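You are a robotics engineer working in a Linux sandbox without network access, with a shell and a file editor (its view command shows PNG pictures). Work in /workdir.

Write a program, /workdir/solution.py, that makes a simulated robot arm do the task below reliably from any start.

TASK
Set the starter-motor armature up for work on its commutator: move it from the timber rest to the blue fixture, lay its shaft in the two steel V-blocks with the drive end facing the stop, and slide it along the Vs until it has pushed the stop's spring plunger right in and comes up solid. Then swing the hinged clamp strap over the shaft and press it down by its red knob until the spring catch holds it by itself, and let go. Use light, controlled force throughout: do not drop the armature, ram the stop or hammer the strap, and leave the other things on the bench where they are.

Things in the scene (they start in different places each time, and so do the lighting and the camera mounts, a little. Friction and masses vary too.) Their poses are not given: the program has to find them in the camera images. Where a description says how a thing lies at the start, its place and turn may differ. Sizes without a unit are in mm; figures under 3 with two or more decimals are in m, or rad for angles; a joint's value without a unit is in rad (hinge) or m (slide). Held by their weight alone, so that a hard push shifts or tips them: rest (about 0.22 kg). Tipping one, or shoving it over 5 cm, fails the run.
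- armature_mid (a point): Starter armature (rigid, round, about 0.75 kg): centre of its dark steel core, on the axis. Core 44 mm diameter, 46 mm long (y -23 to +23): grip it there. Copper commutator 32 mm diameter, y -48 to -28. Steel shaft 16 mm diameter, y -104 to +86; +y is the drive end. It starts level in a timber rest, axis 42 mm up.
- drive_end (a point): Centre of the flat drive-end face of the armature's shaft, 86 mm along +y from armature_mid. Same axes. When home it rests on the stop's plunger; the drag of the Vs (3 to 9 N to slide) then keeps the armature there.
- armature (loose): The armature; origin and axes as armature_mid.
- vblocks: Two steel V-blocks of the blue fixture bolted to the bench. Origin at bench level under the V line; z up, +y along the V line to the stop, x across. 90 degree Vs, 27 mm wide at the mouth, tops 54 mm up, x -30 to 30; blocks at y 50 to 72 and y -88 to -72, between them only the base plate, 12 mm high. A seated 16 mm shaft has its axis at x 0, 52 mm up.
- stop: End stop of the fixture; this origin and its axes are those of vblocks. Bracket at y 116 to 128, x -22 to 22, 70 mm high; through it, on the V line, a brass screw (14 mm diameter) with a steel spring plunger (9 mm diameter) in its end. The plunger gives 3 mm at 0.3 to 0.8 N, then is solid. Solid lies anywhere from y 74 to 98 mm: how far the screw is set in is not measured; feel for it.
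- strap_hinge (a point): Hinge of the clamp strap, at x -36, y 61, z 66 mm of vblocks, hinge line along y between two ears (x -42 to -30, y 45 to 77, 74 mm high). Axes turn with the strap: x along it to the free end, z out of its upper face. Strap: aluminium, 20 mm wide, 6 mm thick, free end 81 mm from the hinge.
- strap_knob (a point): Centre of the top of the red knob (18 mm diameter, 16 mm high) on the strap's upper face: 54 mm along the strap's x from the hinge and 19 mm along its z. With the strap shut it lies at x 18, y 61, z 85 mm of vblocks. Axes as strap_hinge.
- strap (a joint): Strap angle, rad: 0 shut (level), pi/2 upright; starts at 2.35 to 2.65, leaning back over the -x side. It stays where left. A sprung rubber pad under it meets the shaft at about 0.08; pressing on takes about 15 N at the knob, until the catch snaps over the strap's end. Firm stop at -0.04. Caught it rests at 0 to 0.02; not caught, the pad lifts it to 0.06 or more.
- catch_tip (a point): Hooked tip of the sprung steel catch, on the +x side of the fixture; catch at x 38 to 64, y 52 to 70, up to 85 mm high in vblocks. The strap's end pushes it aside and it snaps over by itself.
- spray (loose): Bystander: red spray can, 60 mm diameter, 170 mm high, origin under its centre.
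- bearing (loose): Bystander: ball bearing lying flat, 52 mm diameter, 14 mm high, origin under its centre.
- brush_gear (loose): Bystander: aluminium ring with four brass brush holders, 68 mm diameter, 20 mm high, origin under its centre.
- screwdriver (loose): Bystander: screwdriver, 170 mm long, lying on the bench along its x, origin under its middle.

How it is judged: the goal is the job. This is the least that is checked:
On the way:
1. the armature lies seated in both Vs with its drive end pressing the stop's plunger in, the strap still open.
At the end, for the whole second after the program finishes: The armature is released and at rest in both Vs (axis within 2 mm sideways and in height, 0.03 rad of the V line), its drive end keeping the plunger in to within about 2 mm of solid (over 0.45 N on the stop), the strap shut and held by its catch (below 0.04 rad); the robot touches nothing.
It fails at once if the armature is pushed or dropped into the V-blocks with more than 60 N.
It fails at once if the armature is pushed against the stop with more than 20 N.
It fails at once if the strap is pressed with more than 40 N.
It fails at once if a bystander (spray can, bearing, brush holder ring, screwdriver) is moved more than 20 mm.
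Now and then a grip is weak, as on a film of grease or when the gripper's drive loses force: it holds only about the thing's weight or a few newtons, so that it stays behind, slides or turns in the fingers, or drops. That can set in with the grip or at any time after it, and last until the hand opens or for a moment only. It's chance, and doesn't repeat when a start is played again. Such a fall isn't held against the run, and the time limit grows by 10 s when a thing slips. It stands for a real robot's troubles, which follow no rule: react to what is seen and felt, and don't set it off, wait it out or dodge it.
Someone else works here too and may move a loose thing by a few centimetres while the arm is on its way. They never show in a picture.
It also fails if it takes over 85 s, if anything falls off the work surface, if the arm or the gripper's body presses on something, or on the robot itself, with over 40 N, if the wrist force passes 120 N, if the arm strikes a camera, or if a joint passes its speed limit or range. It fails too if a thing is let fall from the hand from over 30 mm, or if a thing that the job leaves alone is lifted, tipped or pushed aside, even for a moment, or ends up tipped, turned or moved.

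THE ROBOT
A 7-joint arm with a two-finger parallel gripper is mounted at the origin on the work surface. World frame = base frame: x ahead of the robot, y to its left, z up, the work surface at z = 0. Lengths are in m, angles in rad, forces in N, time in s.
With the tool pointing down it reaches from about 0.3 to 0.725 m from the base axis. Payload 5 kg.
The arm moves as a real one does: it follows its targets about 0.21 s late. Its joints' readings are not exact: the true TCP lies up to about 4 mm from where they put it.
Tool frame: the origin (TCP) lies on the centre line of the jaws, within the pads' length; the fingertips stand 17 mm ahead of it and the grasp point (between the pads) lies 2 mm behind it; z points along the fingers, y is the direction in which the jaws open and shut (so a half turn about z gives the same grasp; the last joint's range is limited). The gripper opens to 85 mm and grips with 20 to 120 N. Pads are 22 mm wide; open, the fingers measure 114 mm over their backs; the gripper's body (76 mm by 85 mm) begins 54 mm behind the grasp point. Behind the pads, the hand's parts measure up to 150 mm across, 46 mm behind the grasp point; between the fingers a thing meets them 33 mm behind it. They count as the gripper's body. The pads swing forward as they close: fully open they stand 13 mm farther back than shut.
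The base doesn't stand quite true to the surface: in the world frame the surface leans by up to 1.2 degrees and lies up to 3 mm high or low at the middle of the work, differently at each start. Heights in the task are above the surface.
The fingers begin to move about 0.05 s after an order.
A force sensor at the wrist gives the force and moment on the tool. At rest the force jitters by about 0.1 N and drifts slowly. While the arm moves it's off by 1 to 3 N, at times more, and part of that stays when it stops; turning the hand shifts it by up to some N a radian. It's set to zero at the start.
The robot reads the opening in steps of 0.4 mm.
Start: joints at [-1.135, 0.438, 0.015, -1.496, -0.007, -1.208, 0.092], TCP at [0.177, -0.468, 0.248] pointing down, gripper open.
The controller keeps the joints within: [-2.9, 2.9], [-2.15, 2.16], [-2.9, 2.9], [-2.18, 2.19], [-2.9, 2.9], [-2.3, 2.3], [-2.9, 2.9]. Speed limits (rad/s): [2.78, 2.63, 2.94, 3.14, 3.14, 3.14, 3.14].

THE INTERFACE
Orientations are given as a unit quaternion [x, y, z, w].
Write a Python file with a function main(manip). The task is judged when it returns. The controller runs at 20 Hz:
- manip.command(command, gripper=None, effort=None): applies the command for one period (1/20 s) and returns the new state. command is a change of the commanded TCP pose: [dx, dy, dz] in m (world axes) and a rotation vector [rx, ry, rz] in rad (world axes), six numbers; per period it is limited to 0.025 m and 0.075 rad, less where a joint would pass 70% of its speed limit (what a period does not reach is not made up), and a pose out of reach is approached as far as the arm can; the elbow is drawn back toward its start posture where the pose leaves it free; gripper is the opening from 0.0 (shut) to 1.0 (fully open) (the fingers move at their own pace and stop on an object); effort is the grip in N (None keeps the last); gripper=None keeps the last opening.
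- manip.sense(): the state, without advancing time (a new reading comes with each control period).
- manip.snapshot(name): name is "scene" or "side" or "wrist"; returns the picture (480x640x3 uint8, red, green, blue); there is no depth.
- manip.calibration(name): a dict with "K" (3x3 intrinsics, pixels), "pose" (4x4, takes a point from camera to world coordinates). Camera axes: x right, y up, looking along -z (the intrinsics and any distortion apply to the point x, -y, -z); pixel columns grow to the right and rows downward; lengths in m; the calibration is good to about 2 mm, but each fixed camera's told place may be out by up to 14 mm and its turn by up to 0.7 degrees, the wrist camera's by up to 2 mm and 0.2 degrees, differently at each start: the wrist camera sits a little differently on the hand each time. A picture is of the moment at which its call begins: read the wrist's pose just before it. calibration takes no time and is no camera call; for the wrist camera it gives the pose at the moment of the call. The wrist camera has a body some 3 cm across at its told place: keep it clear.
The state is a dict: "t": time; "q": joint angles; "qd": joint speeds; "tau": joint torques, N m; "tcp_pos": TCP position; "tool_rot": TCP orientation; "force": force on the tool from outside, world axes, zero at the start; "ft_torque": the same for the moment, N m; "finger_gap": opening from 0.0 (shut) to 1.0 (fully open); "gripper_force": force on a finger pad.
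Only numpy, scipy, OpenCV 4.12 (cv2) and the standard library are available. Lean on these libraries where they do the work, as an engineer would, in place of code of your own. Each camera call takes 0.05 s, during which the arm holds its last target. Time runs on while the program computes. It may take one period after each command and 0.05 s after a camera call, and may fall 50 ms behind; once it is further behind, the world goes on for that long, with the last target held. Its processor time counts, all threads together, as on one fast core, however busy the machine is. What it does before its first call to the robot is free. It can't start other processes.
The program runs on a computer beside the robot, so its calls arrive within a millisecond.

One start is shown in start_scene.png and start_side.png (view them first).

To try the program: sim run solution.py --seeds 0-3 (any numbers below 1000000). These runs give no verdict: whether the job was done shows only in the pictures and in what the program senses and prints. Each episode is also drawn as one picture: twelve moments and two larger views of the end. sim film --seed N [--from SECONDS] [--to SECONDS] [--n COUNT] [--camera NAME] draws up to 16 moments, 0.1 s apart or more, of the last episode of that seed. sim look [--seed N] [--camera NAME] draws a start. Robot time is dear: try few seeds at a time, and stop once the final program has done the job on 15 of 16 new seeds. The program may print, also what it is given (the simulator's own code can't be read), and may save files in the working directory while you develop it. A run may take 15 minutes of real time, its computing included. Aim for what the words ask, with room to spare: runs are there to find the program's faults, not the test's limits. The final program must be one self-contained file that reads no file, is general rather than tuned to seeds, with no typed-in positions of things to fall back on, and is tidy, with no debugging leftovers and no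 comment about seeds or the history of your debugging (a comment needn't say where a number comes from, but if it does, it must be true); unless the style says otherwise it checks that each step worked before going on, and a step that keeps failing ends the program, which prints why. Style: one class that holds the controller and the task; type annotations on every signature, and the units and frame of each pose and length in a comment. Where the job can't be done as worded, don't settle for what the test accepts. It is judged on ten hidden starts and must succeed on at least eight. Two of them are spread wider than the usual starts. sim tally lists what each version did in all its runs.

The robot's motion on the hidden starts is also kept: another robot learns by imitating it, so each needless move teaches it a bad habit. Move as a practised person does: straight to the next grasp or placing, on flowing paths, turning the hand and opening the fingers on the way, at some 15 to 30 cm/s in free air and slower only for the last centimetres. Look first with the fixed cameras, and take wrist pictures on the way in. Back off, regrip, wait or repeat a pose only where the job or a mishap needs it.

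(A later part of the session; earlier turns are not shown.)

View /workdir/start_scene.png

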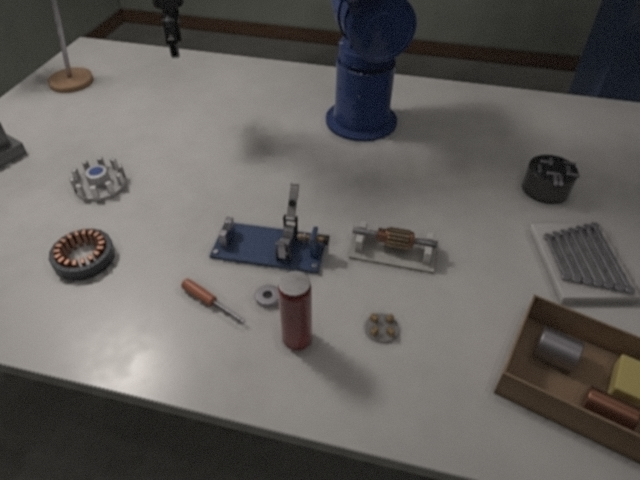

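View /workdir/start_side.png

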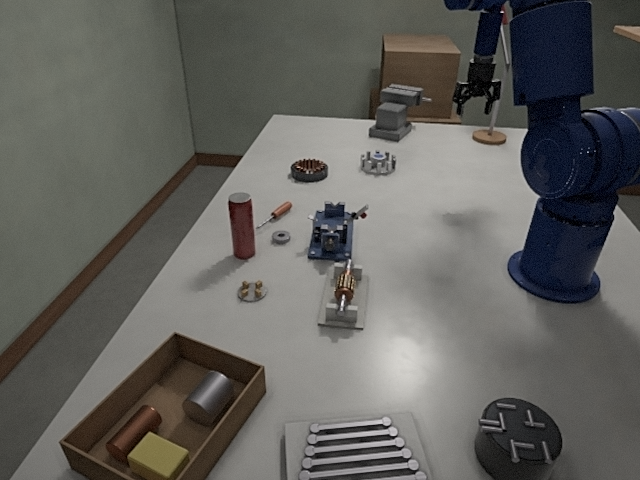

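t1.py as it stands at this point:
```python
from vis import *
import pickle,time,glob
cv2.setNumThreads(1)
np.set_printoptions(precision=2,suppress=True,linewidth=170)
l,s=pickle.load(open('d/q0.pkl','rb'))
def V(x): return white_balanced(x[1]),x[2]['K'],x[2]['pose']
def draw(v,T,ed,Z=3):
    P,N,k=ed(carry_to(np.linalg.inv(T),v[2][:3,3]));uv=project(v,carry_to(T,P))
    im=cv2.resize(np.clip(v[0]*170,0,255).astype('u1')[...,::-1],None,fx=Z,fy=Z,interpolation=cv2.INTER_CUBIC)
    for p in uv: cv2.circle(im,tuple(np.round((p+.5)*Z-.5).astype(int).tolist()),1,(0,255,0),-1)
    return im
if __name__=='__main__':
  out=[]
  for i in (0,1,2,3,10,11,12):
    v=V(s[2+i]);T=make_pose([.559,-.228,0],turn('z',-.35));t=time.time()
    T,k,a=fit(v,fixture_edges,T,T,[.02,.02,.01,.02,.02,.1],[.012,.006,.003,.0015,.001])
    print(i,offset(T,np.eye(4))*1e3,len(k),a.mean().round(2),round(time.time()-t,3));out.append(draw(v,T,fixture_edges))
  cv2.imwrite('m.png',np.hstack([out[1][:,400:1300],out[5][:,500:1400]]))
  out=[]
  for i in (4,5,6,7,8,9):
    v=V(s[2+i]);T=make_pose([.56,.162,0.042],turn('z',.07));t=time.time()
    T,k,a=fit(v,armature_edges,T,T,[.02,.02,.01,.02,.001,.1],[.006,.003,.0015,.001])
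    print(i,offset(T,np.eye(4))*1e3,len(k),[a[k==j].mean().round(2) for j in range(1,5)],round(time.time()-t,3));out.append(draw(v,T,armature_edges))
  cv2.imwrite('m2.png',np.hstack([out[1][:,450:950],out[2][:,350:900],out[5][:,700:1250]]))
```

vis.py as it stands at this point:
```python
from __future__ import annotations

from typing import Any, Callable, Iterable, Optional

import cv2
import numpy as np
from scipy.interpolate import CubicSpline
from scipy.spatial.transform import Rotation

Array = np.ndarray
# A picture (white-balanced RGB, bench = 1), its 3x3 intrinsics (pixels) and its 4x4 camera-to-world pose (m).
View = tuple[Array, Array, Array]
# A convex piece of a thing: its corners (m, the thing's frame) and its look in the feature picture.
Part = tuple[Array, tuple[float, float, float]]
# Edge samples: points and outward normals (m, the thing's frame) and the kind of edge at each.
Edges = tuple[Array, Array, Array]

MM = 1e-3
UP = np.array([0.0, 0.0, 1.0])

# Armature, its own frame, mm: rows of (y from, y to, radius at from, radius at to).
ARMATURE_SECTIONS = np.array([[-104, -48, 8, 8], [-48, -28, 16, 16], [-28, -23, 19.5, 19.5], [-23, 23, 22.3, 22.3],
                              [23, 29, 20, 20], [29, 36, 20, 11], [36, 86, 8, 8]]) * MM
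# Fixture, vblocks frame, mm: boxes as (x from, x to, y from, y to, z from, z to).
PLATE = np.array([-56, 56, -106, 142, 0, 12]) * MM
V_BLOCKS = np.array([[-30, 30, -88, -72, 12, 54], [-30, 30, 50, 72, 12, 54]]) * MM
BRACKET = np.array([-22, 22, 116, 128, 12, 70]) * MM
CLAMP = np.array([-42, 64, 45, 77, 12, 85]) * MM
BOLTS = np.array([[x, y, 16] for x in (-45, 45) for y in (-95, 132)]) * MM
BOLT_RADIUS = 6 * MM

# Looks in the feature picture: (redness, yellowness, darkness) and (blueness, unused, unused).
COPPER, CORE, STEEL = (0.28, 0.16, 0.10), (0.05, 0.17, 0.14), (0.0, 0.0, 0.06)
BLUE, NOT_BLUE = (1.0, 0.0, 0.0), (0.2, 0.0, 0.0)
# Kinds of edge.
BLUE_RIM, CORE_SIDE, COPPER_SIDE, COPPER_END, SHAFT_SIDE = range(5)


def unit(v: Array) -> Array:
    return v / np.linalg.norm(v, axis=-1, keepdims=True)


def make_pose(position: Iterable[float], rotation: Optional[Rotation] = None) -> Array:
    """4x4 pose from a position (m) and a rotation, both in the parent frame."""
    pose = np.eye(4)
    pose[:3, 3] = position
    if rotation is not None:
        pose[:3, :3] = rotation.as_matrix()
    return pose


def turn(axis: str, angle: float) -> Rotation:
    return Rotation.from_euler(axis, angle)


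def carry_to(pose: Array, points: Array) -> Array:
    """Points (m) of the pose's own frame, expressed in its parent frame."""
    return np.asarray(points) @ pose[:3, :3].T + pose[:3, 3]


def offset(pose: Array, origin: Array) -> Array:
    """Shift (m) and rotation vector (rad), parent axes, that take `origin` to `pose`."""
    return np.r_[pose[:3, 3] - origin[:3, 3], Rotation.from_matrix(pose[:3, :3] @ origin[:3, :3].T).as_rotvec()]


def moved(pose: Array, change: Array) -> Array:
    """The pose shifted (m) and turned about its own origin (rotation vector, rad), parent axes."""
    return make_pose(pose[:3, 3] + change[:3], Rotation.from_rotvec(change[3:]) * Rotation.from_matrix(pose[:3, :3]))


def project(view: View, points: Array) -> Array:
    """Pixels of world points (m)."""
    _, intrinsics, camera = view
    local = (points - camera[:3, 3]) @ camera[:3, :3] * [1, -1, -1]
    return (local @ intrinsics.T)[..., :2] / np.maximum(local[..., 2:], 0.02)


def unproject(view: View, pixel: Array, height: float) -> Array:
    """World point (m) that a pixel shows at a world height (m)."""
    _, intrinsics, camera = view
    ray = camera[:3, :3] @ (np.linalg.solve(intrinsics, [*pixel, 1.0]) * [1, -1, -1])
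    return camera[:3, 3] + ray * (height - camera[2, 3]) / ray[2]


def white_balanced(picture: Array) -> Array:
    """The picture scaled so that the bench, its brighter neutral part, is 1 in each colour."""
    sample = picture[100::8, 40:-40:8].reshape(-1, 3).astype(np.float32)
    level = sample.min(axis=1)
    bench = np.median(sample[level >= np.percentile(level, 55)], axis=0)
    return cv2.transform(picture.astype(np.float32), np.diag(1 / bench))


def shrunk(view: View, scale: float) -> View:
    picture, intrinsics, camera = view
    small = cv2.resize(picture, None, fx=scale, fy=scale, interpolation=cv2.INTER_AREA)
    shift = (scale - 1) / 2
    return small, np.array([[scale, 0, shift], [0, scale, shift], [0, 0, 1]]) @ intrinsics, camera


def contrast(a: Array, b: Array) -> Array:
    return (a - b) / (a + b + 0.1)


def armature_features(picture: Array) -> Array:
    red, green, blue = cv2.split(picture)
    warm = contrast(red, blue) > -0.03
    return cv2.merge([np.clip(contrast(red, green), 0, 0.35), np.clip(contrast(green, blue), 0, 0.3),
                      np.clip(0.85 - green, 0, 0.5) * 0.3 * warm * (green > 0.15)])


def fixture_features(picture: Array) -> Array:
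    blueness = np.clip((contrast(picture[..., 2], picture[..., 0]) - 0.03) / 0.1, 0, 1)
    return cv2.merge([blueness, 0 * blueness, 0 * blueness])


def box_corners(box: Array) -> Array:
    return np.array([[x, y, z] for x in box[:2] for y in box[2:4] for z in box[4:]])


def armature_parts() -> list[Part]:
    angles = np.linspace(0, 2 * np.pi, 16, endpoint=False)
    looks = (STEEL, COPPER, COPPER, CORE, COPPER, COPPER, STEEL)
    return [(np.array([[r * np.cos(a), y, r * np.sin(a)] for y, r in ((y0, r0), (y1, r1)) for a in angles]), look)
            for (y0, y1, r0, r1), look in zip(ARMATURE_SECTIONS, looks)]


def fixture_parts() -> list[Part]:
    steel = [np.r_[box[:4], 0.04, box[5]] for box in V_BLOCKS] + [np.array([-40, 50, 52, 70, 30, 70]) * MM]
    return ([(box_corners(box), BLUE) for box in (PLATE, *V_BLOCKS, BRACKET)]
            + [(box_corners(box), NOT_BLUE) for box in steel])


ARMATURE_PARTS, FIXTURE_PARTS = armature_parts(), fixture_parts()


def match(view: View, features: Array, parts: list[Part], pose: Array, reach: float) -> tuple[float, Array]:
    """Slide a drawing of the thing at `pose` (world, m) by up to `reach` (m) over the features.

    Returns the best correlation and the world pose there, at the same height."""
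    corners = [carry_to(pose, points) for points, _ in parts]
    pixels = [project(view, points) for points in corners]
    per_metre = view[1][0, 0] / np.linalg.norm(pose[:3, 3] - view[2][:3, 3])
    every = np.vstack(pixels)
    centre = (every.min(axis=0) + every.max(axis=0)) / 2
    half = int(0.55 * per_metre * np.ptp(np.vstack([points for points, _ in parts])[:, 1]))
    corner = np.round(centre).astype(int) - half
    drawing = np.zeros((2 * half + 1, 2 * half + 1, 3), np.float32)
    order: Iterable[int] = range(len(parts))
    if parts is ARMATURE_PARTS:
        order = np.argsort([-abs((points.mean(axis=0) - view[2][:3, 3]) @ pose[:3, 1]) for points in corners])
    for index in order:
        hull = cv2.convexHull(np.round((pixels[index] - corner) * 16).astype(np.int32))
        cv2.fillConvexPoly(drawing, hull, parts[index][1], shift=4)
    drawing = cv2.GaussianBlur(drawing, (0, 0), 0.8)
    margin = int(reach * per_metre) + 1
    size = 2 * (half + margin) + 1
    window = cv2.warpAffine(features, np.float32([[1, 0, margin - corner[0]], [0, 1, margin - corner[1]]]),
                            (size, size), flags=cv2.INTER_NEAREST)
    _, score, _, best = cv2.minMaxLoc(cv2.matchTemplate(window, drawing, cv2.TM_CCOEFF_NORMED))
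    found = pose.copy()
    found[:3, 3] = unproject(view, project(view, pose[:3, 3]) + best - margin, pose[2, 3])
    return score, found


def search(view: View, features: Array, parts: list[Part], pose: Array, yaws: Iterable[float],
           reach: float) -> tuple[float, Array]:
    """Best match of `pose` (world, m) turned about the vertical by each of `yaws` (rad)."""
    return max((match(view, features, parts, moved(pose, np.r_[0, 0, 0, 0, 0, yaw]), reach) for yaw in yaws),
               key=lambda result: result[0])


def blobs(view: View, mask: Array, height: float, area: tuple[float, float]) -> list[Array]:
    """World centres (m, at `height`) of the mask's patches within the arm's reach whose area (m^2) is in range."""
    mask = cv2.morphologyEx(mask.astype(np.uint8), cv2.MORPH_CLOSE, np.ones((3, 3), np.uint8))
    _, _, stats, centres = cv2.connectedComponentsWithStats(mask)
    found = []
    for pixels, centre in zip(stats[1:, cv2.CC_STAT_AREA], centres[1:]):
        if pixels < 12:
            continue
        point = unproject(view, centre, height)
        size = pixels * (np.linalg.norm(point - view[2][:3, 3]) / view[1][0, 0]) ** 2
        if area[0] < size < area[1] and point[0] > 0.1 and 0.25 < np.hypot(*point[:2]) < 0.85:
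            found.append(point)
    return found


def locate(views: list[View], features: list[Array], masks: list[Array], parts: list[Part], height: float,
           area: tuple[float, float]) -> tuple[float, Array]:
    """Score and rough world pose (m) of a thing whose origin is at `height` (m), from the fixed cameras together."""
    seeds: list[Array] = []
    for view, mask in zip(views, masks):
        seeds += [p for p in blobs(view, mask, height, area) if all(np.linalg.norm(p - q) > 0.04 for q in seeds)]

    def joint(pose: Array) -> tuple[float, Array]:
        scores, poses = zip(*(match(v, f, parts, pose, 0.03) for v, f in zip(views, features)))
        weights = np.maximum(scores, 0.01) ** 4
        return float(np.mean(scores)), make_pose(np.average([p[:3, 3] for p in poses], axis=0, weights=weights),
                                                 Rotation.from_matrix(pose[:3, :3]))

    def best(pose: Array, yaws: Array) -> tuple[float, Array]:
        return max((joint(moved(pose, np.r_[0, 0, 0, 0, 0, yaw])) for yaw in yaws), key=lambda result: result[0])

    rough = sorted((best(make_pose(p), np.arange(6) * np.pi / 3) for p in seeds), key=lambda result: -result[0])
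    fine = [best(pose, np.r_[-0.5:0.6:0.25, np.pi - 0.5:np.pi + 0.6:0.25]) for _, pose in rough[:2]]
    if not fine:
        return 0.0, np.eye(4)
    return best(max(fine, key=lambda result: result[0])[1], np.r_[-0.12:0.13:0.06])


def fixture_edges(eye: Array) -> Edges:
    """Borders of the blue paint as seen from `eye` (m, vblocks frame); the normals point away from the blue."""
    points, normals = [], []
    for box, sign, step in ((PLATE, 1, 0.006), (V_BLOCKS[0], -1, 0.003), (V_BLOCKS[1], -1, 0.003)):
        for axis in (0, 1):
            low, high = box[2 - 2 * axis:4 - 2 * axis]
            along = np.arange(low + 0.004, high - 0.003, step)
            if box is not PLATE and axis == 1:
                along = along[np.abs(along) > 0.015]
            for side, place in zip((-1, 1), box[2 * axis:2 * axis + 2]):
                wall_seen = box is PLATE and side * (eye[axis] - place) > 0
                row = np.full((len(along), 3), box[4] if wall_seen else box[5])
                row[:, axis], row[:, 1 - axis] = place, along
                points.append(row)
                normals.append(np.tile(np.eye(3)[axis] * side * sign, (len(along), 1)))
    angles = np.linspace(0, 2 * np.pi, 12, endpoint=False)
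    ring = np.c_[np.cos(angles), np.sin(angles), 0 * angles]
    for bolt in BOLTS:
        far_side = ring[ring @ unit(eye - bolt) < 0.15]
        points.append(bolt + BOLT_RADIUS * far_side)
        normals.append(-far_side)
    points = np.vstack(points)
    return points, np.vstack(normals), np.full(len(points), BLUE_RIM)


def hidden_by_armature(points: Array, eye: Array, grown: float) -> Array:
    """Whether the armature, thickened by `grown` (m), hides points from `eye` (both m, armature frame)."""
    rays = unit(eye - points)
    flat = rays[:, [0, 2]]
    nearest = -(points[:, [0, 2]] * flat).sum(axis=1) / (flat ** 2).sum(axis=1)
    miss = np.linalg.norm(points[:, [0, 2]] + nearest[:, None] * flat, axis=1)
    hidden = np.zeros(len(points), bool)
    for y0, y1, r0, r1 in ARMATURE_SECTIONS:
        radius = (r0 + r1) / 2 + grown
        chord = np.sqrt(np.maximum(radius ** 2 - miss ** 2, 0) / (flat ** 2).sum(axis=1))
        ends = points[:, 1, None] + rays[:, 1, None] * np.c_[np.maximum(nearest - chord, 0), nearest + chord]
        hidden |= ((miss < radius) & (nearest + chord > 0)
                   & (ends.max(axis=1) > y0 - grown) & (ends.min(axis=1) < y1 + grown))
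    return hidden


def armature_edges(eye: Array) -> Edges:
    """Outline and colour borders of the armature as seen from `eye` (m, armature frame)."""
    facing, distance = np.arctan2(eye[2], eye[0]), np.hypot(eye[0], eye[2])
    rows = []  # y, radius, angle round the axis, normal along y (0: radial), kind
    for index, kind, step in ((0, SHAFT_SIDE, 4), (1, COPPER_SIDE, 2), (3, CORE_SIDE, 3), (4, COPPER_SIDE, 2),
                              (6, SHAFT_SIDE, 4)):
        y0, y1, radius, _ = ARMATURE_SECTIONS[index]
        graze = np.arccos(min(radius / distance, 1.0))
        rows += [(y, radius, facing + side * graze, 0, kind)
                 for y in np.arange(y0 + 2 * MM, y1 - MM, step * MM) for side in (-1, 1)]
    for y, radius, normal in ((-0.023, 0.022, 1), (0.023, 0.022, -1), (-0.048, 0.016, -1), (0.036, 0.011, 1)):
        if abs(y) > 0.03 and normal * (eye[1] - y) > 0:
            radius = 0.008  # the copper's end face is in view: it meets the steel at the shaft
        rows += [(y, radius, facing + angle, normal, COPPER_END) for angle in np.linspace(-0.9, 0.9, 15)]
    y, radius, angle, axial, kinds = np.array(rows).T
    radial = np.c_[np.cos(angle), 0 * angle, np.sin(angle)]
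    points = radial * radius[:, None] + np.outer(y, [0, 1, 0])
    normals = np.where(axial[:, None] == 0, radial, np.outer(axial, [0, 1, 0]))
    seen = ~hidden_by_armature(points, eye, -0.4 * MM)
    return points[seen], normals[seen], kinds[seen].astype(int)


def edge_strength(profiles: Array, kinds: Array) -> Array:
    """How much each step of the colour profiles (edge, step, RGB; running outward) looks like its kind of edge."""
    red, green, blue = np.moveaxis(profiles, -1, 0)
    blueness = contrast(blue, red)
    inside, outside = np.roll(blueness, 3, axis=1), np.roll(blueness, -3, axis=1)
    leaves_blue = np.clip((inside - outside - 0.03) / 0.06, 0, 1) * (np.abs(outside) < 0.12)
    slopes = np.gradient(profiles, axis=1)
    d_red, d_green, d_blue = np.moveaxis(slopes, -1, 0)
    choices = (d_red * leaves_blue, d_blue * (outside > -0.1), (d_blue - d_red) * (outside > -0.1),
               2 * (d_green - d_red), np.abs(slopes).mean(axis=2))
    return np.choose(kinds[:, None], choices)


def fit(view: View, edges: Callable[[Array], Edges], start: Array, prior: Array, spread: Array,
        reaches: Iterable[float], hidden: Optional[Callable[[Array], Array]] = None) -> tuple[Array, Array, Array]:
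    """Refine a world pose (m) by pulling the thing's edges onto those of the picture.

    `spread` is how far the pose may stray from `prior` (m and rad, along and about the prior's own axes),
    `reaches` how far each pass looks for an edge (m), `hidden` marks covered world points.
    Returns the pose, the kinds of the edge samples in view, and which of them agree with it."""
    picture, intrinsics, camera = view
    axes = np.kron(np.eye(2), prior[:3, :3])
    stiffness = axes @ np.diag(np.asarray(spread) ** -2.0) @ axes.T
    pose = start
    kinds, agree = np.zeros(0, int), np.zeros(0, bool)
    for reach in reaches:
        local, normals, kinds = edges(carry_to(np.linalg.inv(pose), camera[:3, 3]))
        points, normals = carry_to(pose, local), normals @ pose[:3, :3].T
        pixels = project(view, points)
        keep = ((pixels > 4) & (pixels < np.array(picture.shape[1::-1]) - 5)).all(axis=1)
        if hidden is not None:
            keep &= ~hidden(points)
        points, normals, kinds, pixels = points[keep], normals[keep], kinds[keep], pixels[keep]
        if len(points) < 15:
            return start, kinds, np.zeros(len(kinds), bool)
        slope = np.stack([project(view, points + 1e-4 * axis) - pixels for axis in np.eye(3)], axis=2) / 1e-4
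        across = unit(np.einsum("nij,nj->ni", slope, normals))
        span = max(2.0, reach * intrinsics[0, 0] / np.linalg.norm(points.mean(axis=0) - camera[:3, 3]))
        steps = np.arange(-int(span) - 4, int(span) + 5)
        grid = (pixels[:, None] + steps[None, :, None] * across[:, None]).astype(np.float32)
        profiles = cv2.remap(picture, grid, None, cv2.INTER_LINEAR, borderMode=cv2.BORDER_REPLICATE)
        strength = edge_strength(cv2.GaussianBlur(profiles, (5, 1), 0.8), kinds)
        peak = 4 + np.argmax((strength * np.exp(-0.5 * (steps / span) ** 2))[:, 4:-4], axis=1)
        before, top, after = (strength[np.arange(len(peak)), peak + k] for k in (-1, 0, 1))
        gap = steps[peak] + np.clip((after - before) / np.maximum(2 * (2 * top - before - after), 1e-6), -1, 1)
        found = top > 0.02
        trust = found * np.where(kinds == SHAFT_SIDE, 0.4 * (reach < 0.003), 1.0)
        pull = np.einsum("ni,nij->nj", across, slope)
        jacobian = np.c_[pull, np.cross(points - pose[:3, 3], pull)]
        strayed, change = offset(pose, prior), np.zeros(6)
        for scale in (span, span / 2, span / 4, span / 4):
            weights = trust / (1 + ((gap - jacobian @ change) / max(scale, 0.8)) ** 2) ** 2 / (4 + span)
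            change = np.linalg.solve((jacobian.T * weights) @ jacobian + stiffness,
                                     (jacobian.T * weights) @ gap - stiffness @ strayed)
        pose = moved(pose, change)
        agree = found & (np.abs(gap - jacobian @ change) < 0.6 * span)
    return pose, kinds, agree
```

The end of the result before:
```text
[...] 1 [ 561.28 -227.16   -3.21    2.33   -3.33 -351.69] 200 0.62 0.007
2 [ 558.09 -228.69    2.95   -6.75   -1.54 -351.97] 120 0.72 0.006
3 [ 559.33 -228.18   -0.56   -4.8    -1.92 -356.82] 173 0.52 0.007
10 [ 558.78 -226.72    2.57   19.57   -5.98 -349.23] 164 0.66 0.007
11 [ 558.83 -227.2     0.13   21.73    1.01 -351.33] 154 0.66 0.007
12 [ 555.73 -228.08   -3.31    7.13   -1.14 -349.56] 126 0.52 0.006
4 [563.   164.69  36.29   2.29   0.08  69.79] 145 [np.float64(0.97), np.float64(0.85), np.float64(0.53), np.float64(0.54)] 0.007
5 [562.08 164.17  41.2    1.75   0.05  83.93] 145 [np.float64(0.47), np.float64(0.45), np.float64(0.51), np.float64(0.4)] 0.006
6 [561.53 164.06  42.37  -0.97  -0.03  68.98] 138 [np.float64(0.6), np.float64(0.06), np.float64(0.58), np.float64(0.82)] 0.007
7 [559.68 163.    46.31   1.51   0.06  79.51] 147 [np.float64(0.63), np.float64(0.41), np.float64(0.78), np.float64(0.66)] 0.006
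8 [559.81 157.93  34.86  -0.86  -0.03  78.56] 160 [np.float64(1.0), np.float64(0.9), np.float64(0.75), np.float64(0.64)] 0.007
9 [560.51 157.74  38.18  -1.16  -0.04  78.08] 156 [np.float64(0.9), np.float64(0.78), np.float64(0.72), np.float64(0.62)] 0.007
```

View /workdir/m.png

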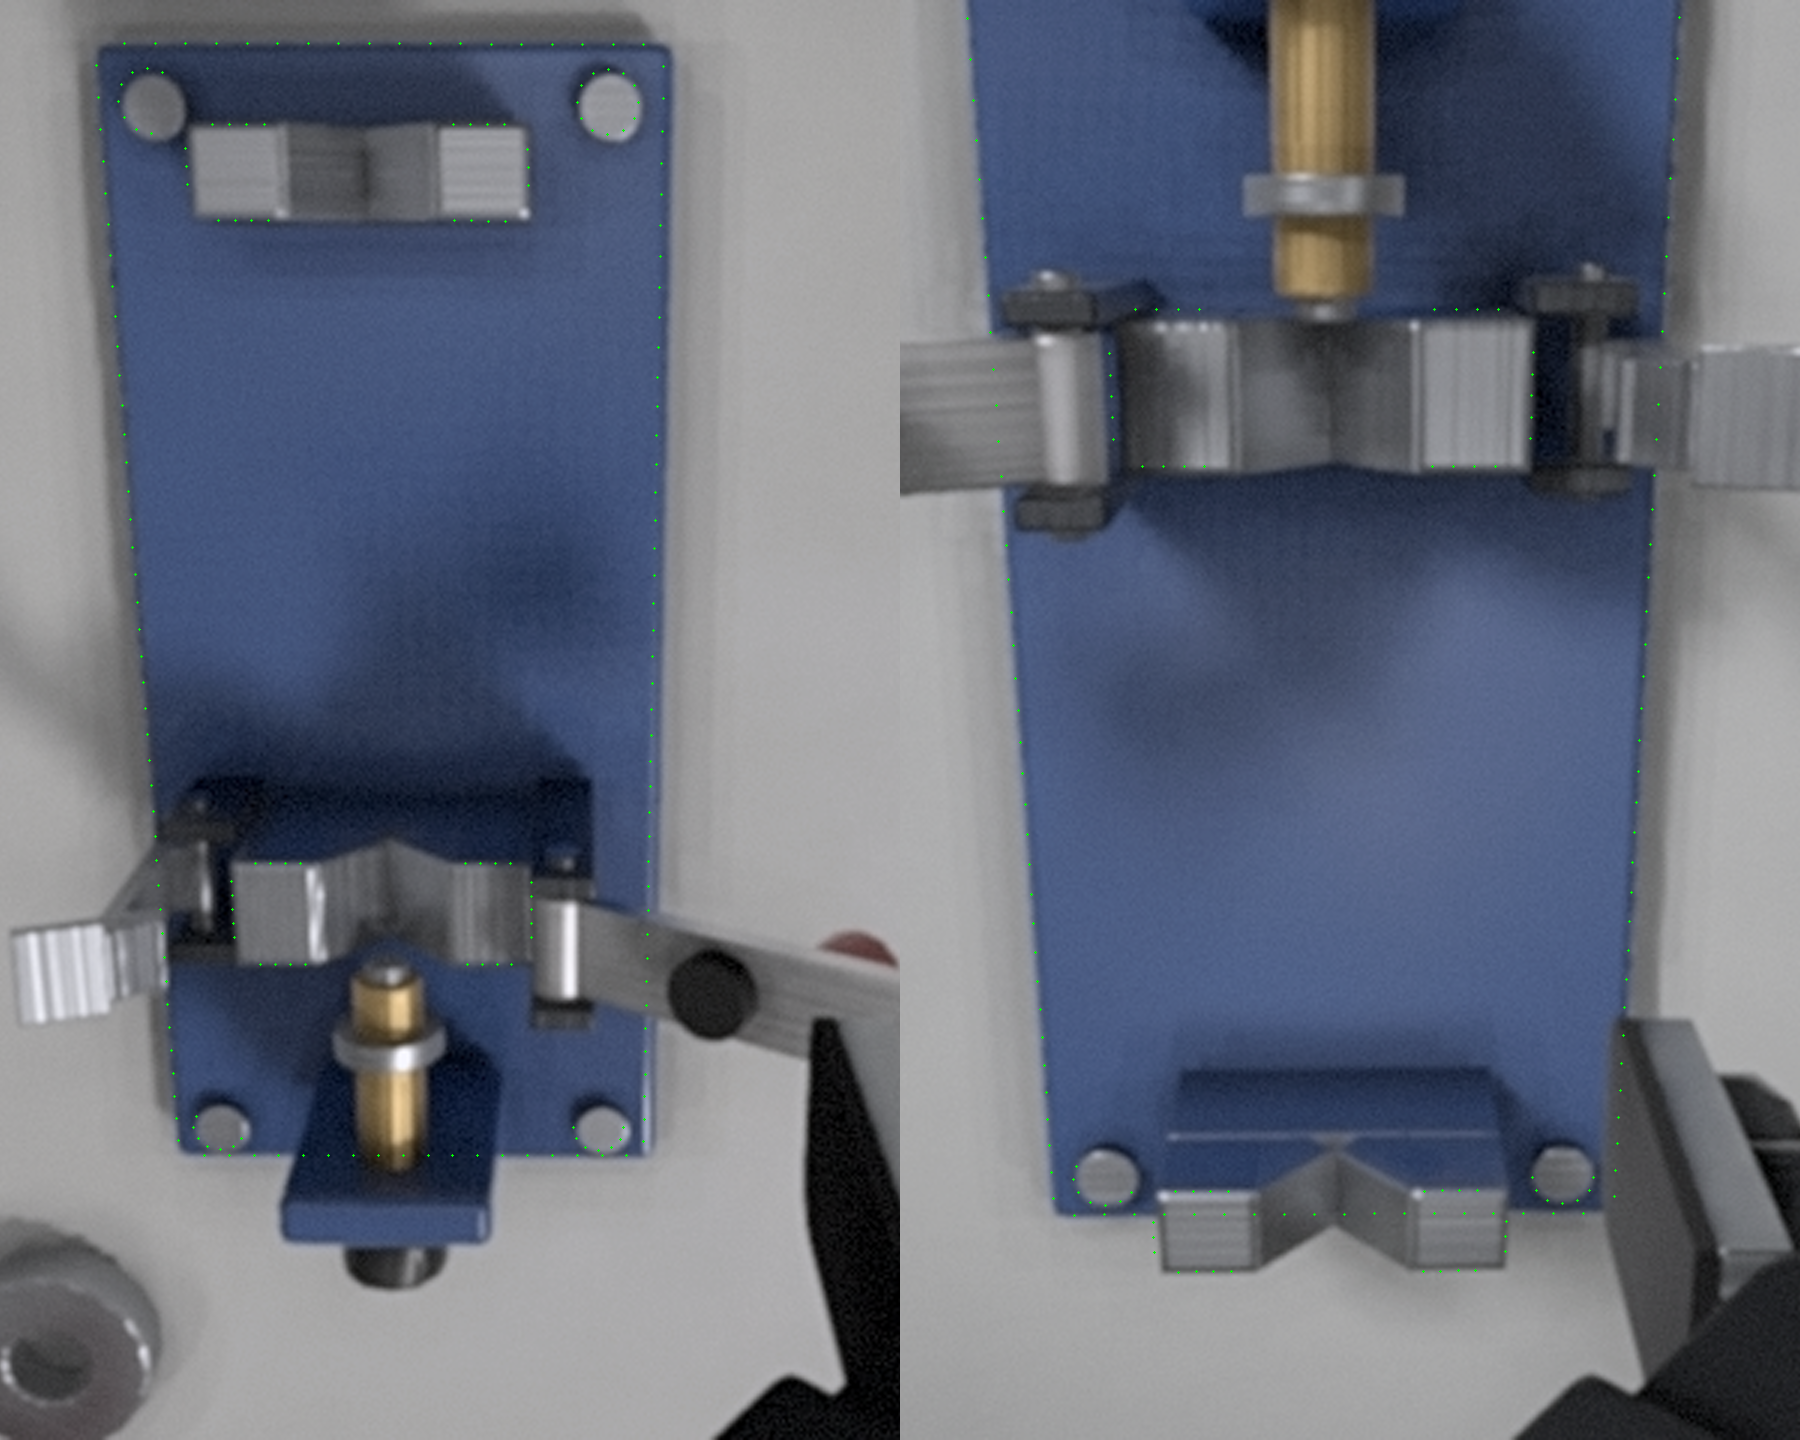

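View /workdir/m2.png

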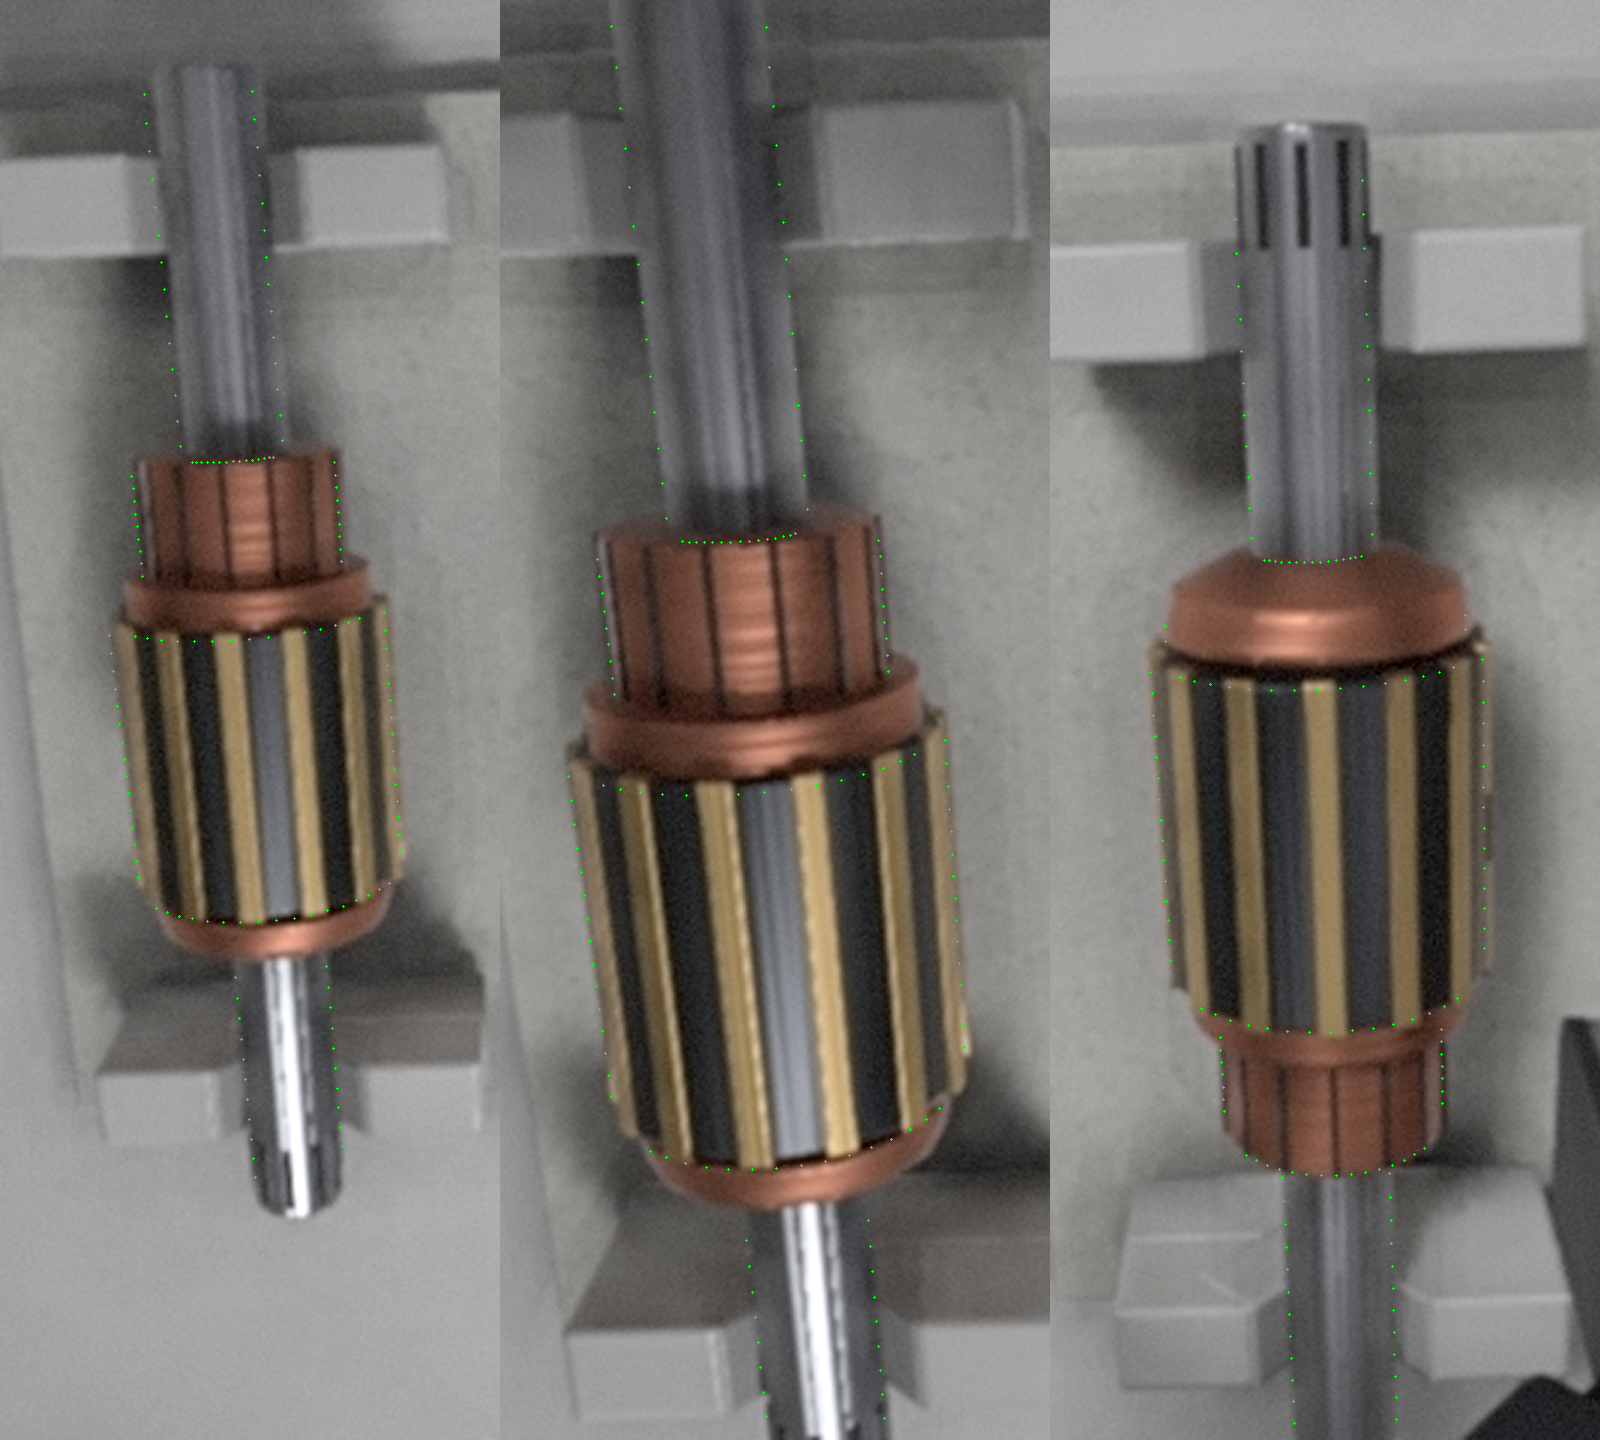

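```bash
cd /workdir; cat > ba.py <<'E'
from t1 import *
import vis
from scipy.optimize import least_squares
def measure(view,T,ed,span):
    picture,K,camera=view
    local,normals,kinds=ed(carry_to(np.linalg.inv(T),camera[:3,3]))
    points,nw=carry_to(T,local),normals@T[:3,:3].T
    pixels=project(view,points);keep=((pixels>6)&(pixels<[633,473])).all(1)
    slope=np.stack([project(view,points+1e-4*a)-pixels for a in np.eye(3)],axis=2)/1e-4
    across=unit(np.einsum("nij,nj->ni",slope,nw));steps=np.arange(-span-4,span+5)
    grid=(pixels[:,None]+steps[None,:,None]*across[:,None]).astype('f')
    st=edge_strength(cv2.GaussianBlur(cv2.remap(picture,grid,None,1),(5,1),.8),kinds)
    pk=4+np.argmax(st[:,4:-4],1);b,t,a=(st[np.arange(len(pk)),pk+k] for k in(-1,0,1))
    gap=steps[pk]+np.clip((a-b)/np.maximum(2*(2*t-b-a),1e-6),-1,1);keep&=t>.03
    return local[keep],normals[keep],(pixels+gap[:,None]*across)[keep],across[keep],kinds[keep]
if __name__=='__main__':
  D=[]
  for i in (0,1,2,3,10,11,12):
    v=V(s[2+i]);T=make_pose([.559,-.228,0],turn('z',-.35))
    T,k,a=fit(v,fixture_edges,T,T,[.02,.02,.01,.02,.02,.1],[.012,.006,.003,.0015,.001]);D.append((v,T,measure(v,T,fixture_edges,6)))
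  def res(x,free):
    g=x[:16]*1e-3;r=[]
    for j,(v,T,(L,N,U,A,_)) in enumerate(D):
        L=L.copy();pl=L[:,2]<.013;bo=abs(L[:,2]-.016)<1e-4;vb=L[:,2]>.05
        L[pl&(N[:,0]<0),0]+=g[0];L[pl&(N[:,0]>0),0]+=g[1];L[pl&(N[:,1]<0),1]+=g[2];L[pl&(N[:,1]>0),1]+=g[3]
        L[bo&(L[:,0]<0),0]+=g[4];L[bo&(L[:,0]>0),0]+=g[5];L[bo&(L[:,1]<0),1]+=g[6];L[bo&(L[:,1]>0),1]+=g[7]
        L[bo]-=N[bo]*g[8];L[bo,2]+=g[9];L[vb]-=N[vb]*g[10]
        p=project(v,carry_to(moved(T,x[16+6*j:22+6*j]*1e-3),L));c=v[1][:2,2];q=(p-c)/v[1][0,0]
        p=c+(p-c)*(1+free*x[11]*.01*(q**2).sum(1,keepdims=True))
        r.append(((p-U)*A).sum(1))
    return np.r_[np.concatenate(r),x[:16]*.02]
  for free in (0,1):
    o=least_squares(res,np.zeros(16+42),loss='cauchy',f_scale=.5,args=(free,))
    print(o.cost,o.x[:12],np.median(abs(o.fun)))
    for j,d in enumerate(D): print(offset(moved(d[1],o.x[16+6*j:22+6*j]*1e-3),np.eye(4))*1e3)
E
OMP_NUM_THREADS=1 python3 ba.py
```

```text
57.54537587046617 [-1.9   0.72 -0.62 -1.01 -0.51 -0.63  0.73 -0.86 -0.05  1.45 -0.43 -0.  ] 0.1827319870887867
[ 561.49 -226.4    -3.44   14.65   -2.54 -348.47]
[ 561.07 -226.57   -3.74   16.27   -0.97 -349.26]
[ 560.21 -226.78   -3.3    17.16    5.29 -348.5 ]
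[ 560.68 -226.71   -3.87   15.96   -2.01 -349.19]
[ 558.66 -228.64   -3.57   17.88    3.43 -349.79]
[ 558.69 -229.31   -4.65   12.39   12.2  -349.7 ]
[ 557.5  -228.2    -4.53   25.03    8.67 -350.09]
57.544098091973495 [-1.89  0.72 -0.62 -1.02 -0.51 -0.63  0.73 -0.86 -0.05  1.45 -0.43  0.04] 0.18351049241389522
[ 561.49 -226.39   -3.45   14.71   -2.49 -348.47]
[ 561.07 -226.56   -3.75   16.33   -0.93 -349.25]
[ 560.2  -226.78   -3.31   17.28    5.37 -348.5 ]
[ 560.68 -226.71   -3.88   15.98   -1.95 -349.18]
[ 558.66 -228.64   -3.58   17.87    3.49 -349.8 ]
[ 558.69 -229.31   -4.66   12.4    12.26 -349.71]
[ 557.49 -228.2    -4.56   25.12    8.87 -350.1 ]
```

```bash
cd /workdir; python3 - <<'E'
t=open('vis.py').read()
t=t.replace("[-56, 56, -106, 142, 0, 12]","[-57.3, 57.3, -106.6, 141, 0, 12]").replace("[[x, y, 16] for x in (-45, 45) for y in (-95, 132)]","[[x, y, 17.4] for x in (-45, 45) for y in (-94.3, 131.1)]")
t=t.replace("row[:, axis], row[:, 1 - axis] = place, along","row[:, axis], row[:, 1 - axis] = place - (box is not PLATE) * side * CHAMFER, along")
t=t.replace("BOLT_RADIUS = 6 * MM","BOLT_RADIUS, CHAMFER = 6 * MM, 0.4 * MM")
a=t.index("    for y, radius, normal in ((-0.023");b=t.index("    y, radius, angle, axial")
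t=t[:a]+'''    for y, outer, inner, normal in COPPER_BORDERS:
        radius = inner if np.sign(y) * (eye[1] - y) > 0 else outer
        rows += [(y, radius, facing + angle, normal, COPPER_END) for angle in np.linspace(-0.9, 0.9, 15)]
'''+t[b:]
t=t.replace("# Fixture, vblocks frame","""# Where its copper ends: rows of (y, radius of the border seen from the middle, seen from that end, way out along y).
COPPER_BORDERS = np.array([[-48, 16, 8, -1], [-23, 22, 19.5, 1], [23, 22, 19.5, -1], [36, 11, 8, 1]]) * [MM, MM, MM, 1]
# Fixture, vblocks frame""")
open('vis.py','w').write(t)
E
cat > ba2.py <<'E'
from ba import *
D=[]
for i in (4,5,6,7,8,9):
    v=V(s[2+i]);T=make_pose([.561,.162,0.043],turn('z',.073))
    T,k,a=fit(v,armature_edges,T,T,[.02,.02,.002,.01,.001,.1],[.006,.003,.0015,.001]);D.append((v,T,measure(v,T,armature_edges,4)))
    print(i,offset(T,np.eye(4))*1e3,len(k),[float(a[k==j].mean().round(2)) for j in range(1,5)])
def grp(L,N,k):
    r=np.hypot(L[:,0],L[:,2]);return [(int(kk),round(y*1e3) if kk==3 else int(y>0 and kk==2),round(rr*1e3,1)) for kk,y,rr in zip(k,L[:,1],r)]
G=sorted({g for v,T,(L,N,U,A,k) in D for g in grp(L,N,k)});n=len(G)
I=[np.array([G.index(g) for g in grp(L,N,k)]) for v,T,(L,N,U,A,k) in D]
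def res(x):
    r=[];X=x[n:].reshape(-1,6)
    for j,(v,T,(L,N,U,A,_)) in enumerate(D):
        p=project(v,carry_to(moved(T,X[j]*1e-3),L+N*x[I[j],None]*1e-3));r.append(((p-U)*A).sum(1))
    z=np.array([d[1][2,3]*1e3 for d in D])+X[:,2]
    return np.r_[np.concatenate(r),x[:n]*np.array([3 if g==(3,-48,8.) or g==(3,-48,16.) else .1 for g in G]),X[:,4],(z-z.mean())*1]
o=least_squares(res,np.zeros(n+36),loss='soft_l1',f_scale=.5)
for k,g in enumerate(G): print(g,o.x[k].round(2),np.median(abs(o.fun[:sum(map(len,I))][np.concatenate(I)==k])).round(2),(np.concatenate(I)==k).sum())
for j,d in enumerate(D): print(offset(moved(d[1],o.x[n+6*j:n+6+6*j]*1e-3),np.eye(4))*1e3)
E
OMP_NUM_THREADS=1 python3 ba2.py
```

```text
4 [561.7  163.98  42.78   0.41   0.02  76.41] 145 [0.67, 0.8, 0.76, 0.8]
5 [561.67 163.81  42.59   0.58   0.02  88.28] 145 [0.53, 0.4, 0.73, 0.22]
6 [561.36 163.87  42.81  -0.25  -0.01  69.97] 138 [0.87, 0.06, 0.56, 0.8]
7 [559.08 162.87  43.39   0.33   0.01  79.95] 147 [0.5, 0.41, 0.76, 0.66]
8 [560.12 160.62  42.55   0.59   0.02  75.16] 160 [0.5, 0.8, 0.48, 0.72]
9 [560.57 159.37  41.03   1.64   0.06  76.71] 156 [0.67, 0.89, 0.4, 0.77]
(1, 0, np.float64(22.3)) -0.02 1.06 171
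(2, 0, np.float64(16.0)) -0.88 1.11 69
(2, 1, np.float64(20.0)) -0.57 0.26 11
(3, -48, np.float64(8.0)) -0.11 0.28 45
(3, -48, np.float64(16.0)) 0.25 0.3 44
(3, -23, np.float64(19.5)) -0.8 0.43 50
(3, -23, np.float64(22.0)) -0.86 0.45 25
(3, 23, np.float64(19.5)) -0.6 0.3 30
(3, 23, np.float64(22.0)) -0.39 0.55 52
(3, 36, np.float64(8.0)) -2.08 0.13 30
(4, 0, np.float64(8.0)) 0.21 0.41 236
[562.03 164.11  41.69  -3.13   0.16  70.94]
[561.57 163.74  42.11  -6.07   0.33  71.92]
[561.67 164.38  41.3   12.75  -0.5   73.31]
[559.08 163.35  43.3   10.39  -0.39  78.19]
[559.85 160.4   40.53 -25.21   1.    77.89]
[560.64 160.42  41.79  -8.34   0.4   76.14]
```

```bash
cd /workdir; python3 - <<'E'
t=open('vis.py').read()
t=t.replace("[[-48, 16, 8, -1], [-23, 22, 19.5, 1], [23, 22, 19.5, -1], [36, 11, 8, 1]]) * [MM, MM, MM, 1]","[[-48, 16, 8, -1], [-23.8, 22, 19.5, 1], [23.5, 22, 19.5, -1],\n                           [34, 11, 8, 1]]) * [MM, MM, MM, 1]")
t=t.replace("[-48, -28, 16, 16]","[-48, -28, 15.4, 15.4]").replace("[23, 29, 20, 20], [29, 36, 20, 11], [36, 86, 8, 8]","[23, 29, 19.5, 19.5], [29, 34, 19.5, 11], [34, 86, 8, 8]")
t=t.replace("0.4 * (reach < 0.003)","0.6")
t=t.replace("    y, radius, angle, axial","""    for y in (ARMATURE_SECTIONS[0, 0], ARMATURE_SECTIONS[-1, 1]):
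        far = np.pi * (np.sign(y) * (eye[1] - y) > 0)
        rows += [(y, 0.0075, facing + far + angle, np.sign(y), SHAFT_SIDE) for angle in np.linspace(-0.7, 0.7, 7)]
    y, radius, angle, axial""")
open('vis.py','w').write(t)
E
cat > t2.py <<'E'
from t1 import *
rng=np.random.default_rng(0)
for i in (4,5,6,7,8,9):
    v=V(s[2+i]);o=[]
    for n in range(20):
        t=time.time()
        T=make_pose(np.array([.561,.162,0.043])+rng.uniform(-1,1,3)*[.03,.03,.004],turn('z',.073+rng.uniform(-.3,.3)))
        sm=shrunk(v,min(1,.7*np.linalg.norm(T[:3,3]-v[2][:3,3])*1e3/528*.5));f=armature_features(sm[0])
        sc,T=search(sm,f,ARMATURE_PARTS,T,np.r_[-.3:.31:.1,np.pi],.05)
        T,k,a=fit(v,armature_edges,T,T,[.02,.02,.004,.02,.001,.1],[.005,.003,.002,.001,.001]);o.append(np.r_[offset(T,np.eye(4))*1e3,sc,a.mean(),time.time()-t])
    print(i,np.mean(o,0),np.std(o,0)[:6])
cal={x[0]:x[2] for x in s[:2]};out=[]
for sd in range(8,32):
    vs=[(white_balanced(cv2.imread(f'looks/{n}_{sd}.png')[...,::-1]),cal[n]['K'],cal[n]['pose']) for n in ('scene','side')]
    t=time.time();fa=[armature_features(v[0]) for v in vs]
    sa,A=locate(vs,fa,[f[...,0]+f[...,1]>.16 for f in fa],ARMATURE_PARTS,.042,(6e-4,6e-3));t1=time.time()
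    sm=[shrunk(v,.5) for v in vs];ff=[fixture_features(v[0]) for v in sm]
    sf,F=locate(sm,ff,[f[...,0]>.3 for f in ff],FIXTURE_PARTS,0,(4e-3,5e-2))
    print(sd,round(sa,2),offset(A,np.eye(4))[[0,1,5]],round(sf,2),offset(F,np.eye(4))[[0,1,5]],round(t1-t,2),round(time.time()-t1,2))
    out.append(np.vstack([np.clip(fa[0][110:380,90:570,::-1]*700,0,255)]).astype('u1'))
cv2.imwrite('m.png',np.vstack([np.hstack(out[i:i+4]) for i in range(0,12,4)]))
E
OMP_NUM_THREADS=1 python3 t2.py
```

View /workdir/m.png

```text
4 [561.65 163.99  42.55  -1.56  -0.07  74.84   0.78   0.82   0.03] [0.09 0.14 0.71 1.44 0.06 0.35]
5 [561.25 163.73  43.04  -1.41  -0.07  80.03   0.73   0.7    0.03] [ 0.3   0.16  0.7   1.35  0.07 17.08]
6 [561.48 164.06  41.65  -0.74  -0.03  76.72   0.71   0.64   0.03] [ 0.26  0.25  0.67  1.19  0.06 16.92]
7 [559.12 162.98  43.71  -2.43  -0.1   79.63   0.77   0.76   0.03] [0.18 0.04 0.86 1.24 0.07 0.37]
8 [559.99 160.91  42.49  -5.55  -0.27  77.97   0.81   0.79   0.03] [0.28 0.26 0.95 2.75 0.15 4.27]
9 [560.67 160.5   42.14  -7.17  -0.33  78.92   0.76   0.76   0.03] [ 0.05  0.23  0.57  3.98  0.26 11.77]
8 0.67 [0.55 0.25 0.37] 0.74 [ 0.65 -0.22  0.25] 0.27 0.12
9 0.51 [ 0.62 -0.27  3.14] 0.87 [0.45 0.32 0.19] 0.34 0.08
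10 0.44 [ 0.75 -0.22  2.95] 0.84 [ 0.48 -0.21 -0.19] 0.22 0.12
11 0.68 [ 0.5   0.12 -0.19] 0.82 [ 0.48 -0.3  -0.31] 0.25 0.11
12 0.52 [ 0.7  -0.5  -1.65] 0.84 [ 0.43  0.2  -0.25] 0.3 0.13
13 0.64 [ 0.58 -0.25  3.01] 0.88 [ 0.46  0.11 -0.13] 0.34 0.07
14 0.74 [ 0.5  -0.09 -0.06] 0.88 [0.56 0.15 0.19] 0.29 0.14
15 0.72 [ 0.47  0.14 -0.38] 0.84 [ 0.48 -0.23 -0.25] 0.32 0.07
16 0.67 [ 0.64 -0.06  0.67] 0.88 [ 0.56  0.21 -0.06] 0.25 0.08
17 0.76 [0.55 0.22 0.13] 0.86 [ 0.51 -0.17 -0.06] 0.33 0.07
18 0.54 [ 0.61 -0.2  -3.01] 0.78 [ 0.61  0.1  -0.31] 0.27 0.14
19 0.67 [ 0.62 -0.13  0.25] 0.83 [ 0.51  0.28 -0.25] 0.35 0.17
20 0.75 [ 0.57 -0.14  0.68] 0.89 [0.43 0.21 0.  ] 0.29 0.14
21 0.81 [ 0.53  0.18 -0.44] 0.83 [ 0.6  -0.14 -0.25] 0.38 0.12
22 0.52 [ 0.76 -0.2  -3.08] 0.85 [0.57 0.11 0.06] 0.28 0.08
23 0.71 [0.5  0.1  2.89] 0.86 [ 0.63 -0.2  -0.25] 0.25 0.12
24 0.76 [ 0.48 -0.14 -0.38] 0.9 [0.46 0.13 0.  ] 0.28 0.08
25 0.67 [ 0.56  0.07 -0.37] 0.83 [ 0.59 -0.24 -0.12] 0.35 0.07
26 0.68 [0.58 0.3  0.12] 0.84 [ 0.48 -0.26  0.13] 0.29 0.07
27 0.66 [ 0.63 -0.24  2.64] 0.88 [ 0.57  0.15 -0.13] 0.31 0.08
28 0.71 [0.48 0.09 0.13] 0.87 [ 0.62 -0.25 -0.31] 0.26 0.07
29 0.78 [ 0.52  0.29 -0.06] 0.84 [ 0.49 -0.27 -0.13] 0.33 0.07
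30 0.69 [ 0.51  0.15 -0.55] 0.85 [ 0.57 -0.22  0.06] 0.33 0.07
31 0.69 [ 0.47 -0.18 -0.13] 0.85 [0.6  0.22 0.  ] 0.23 0.06
```

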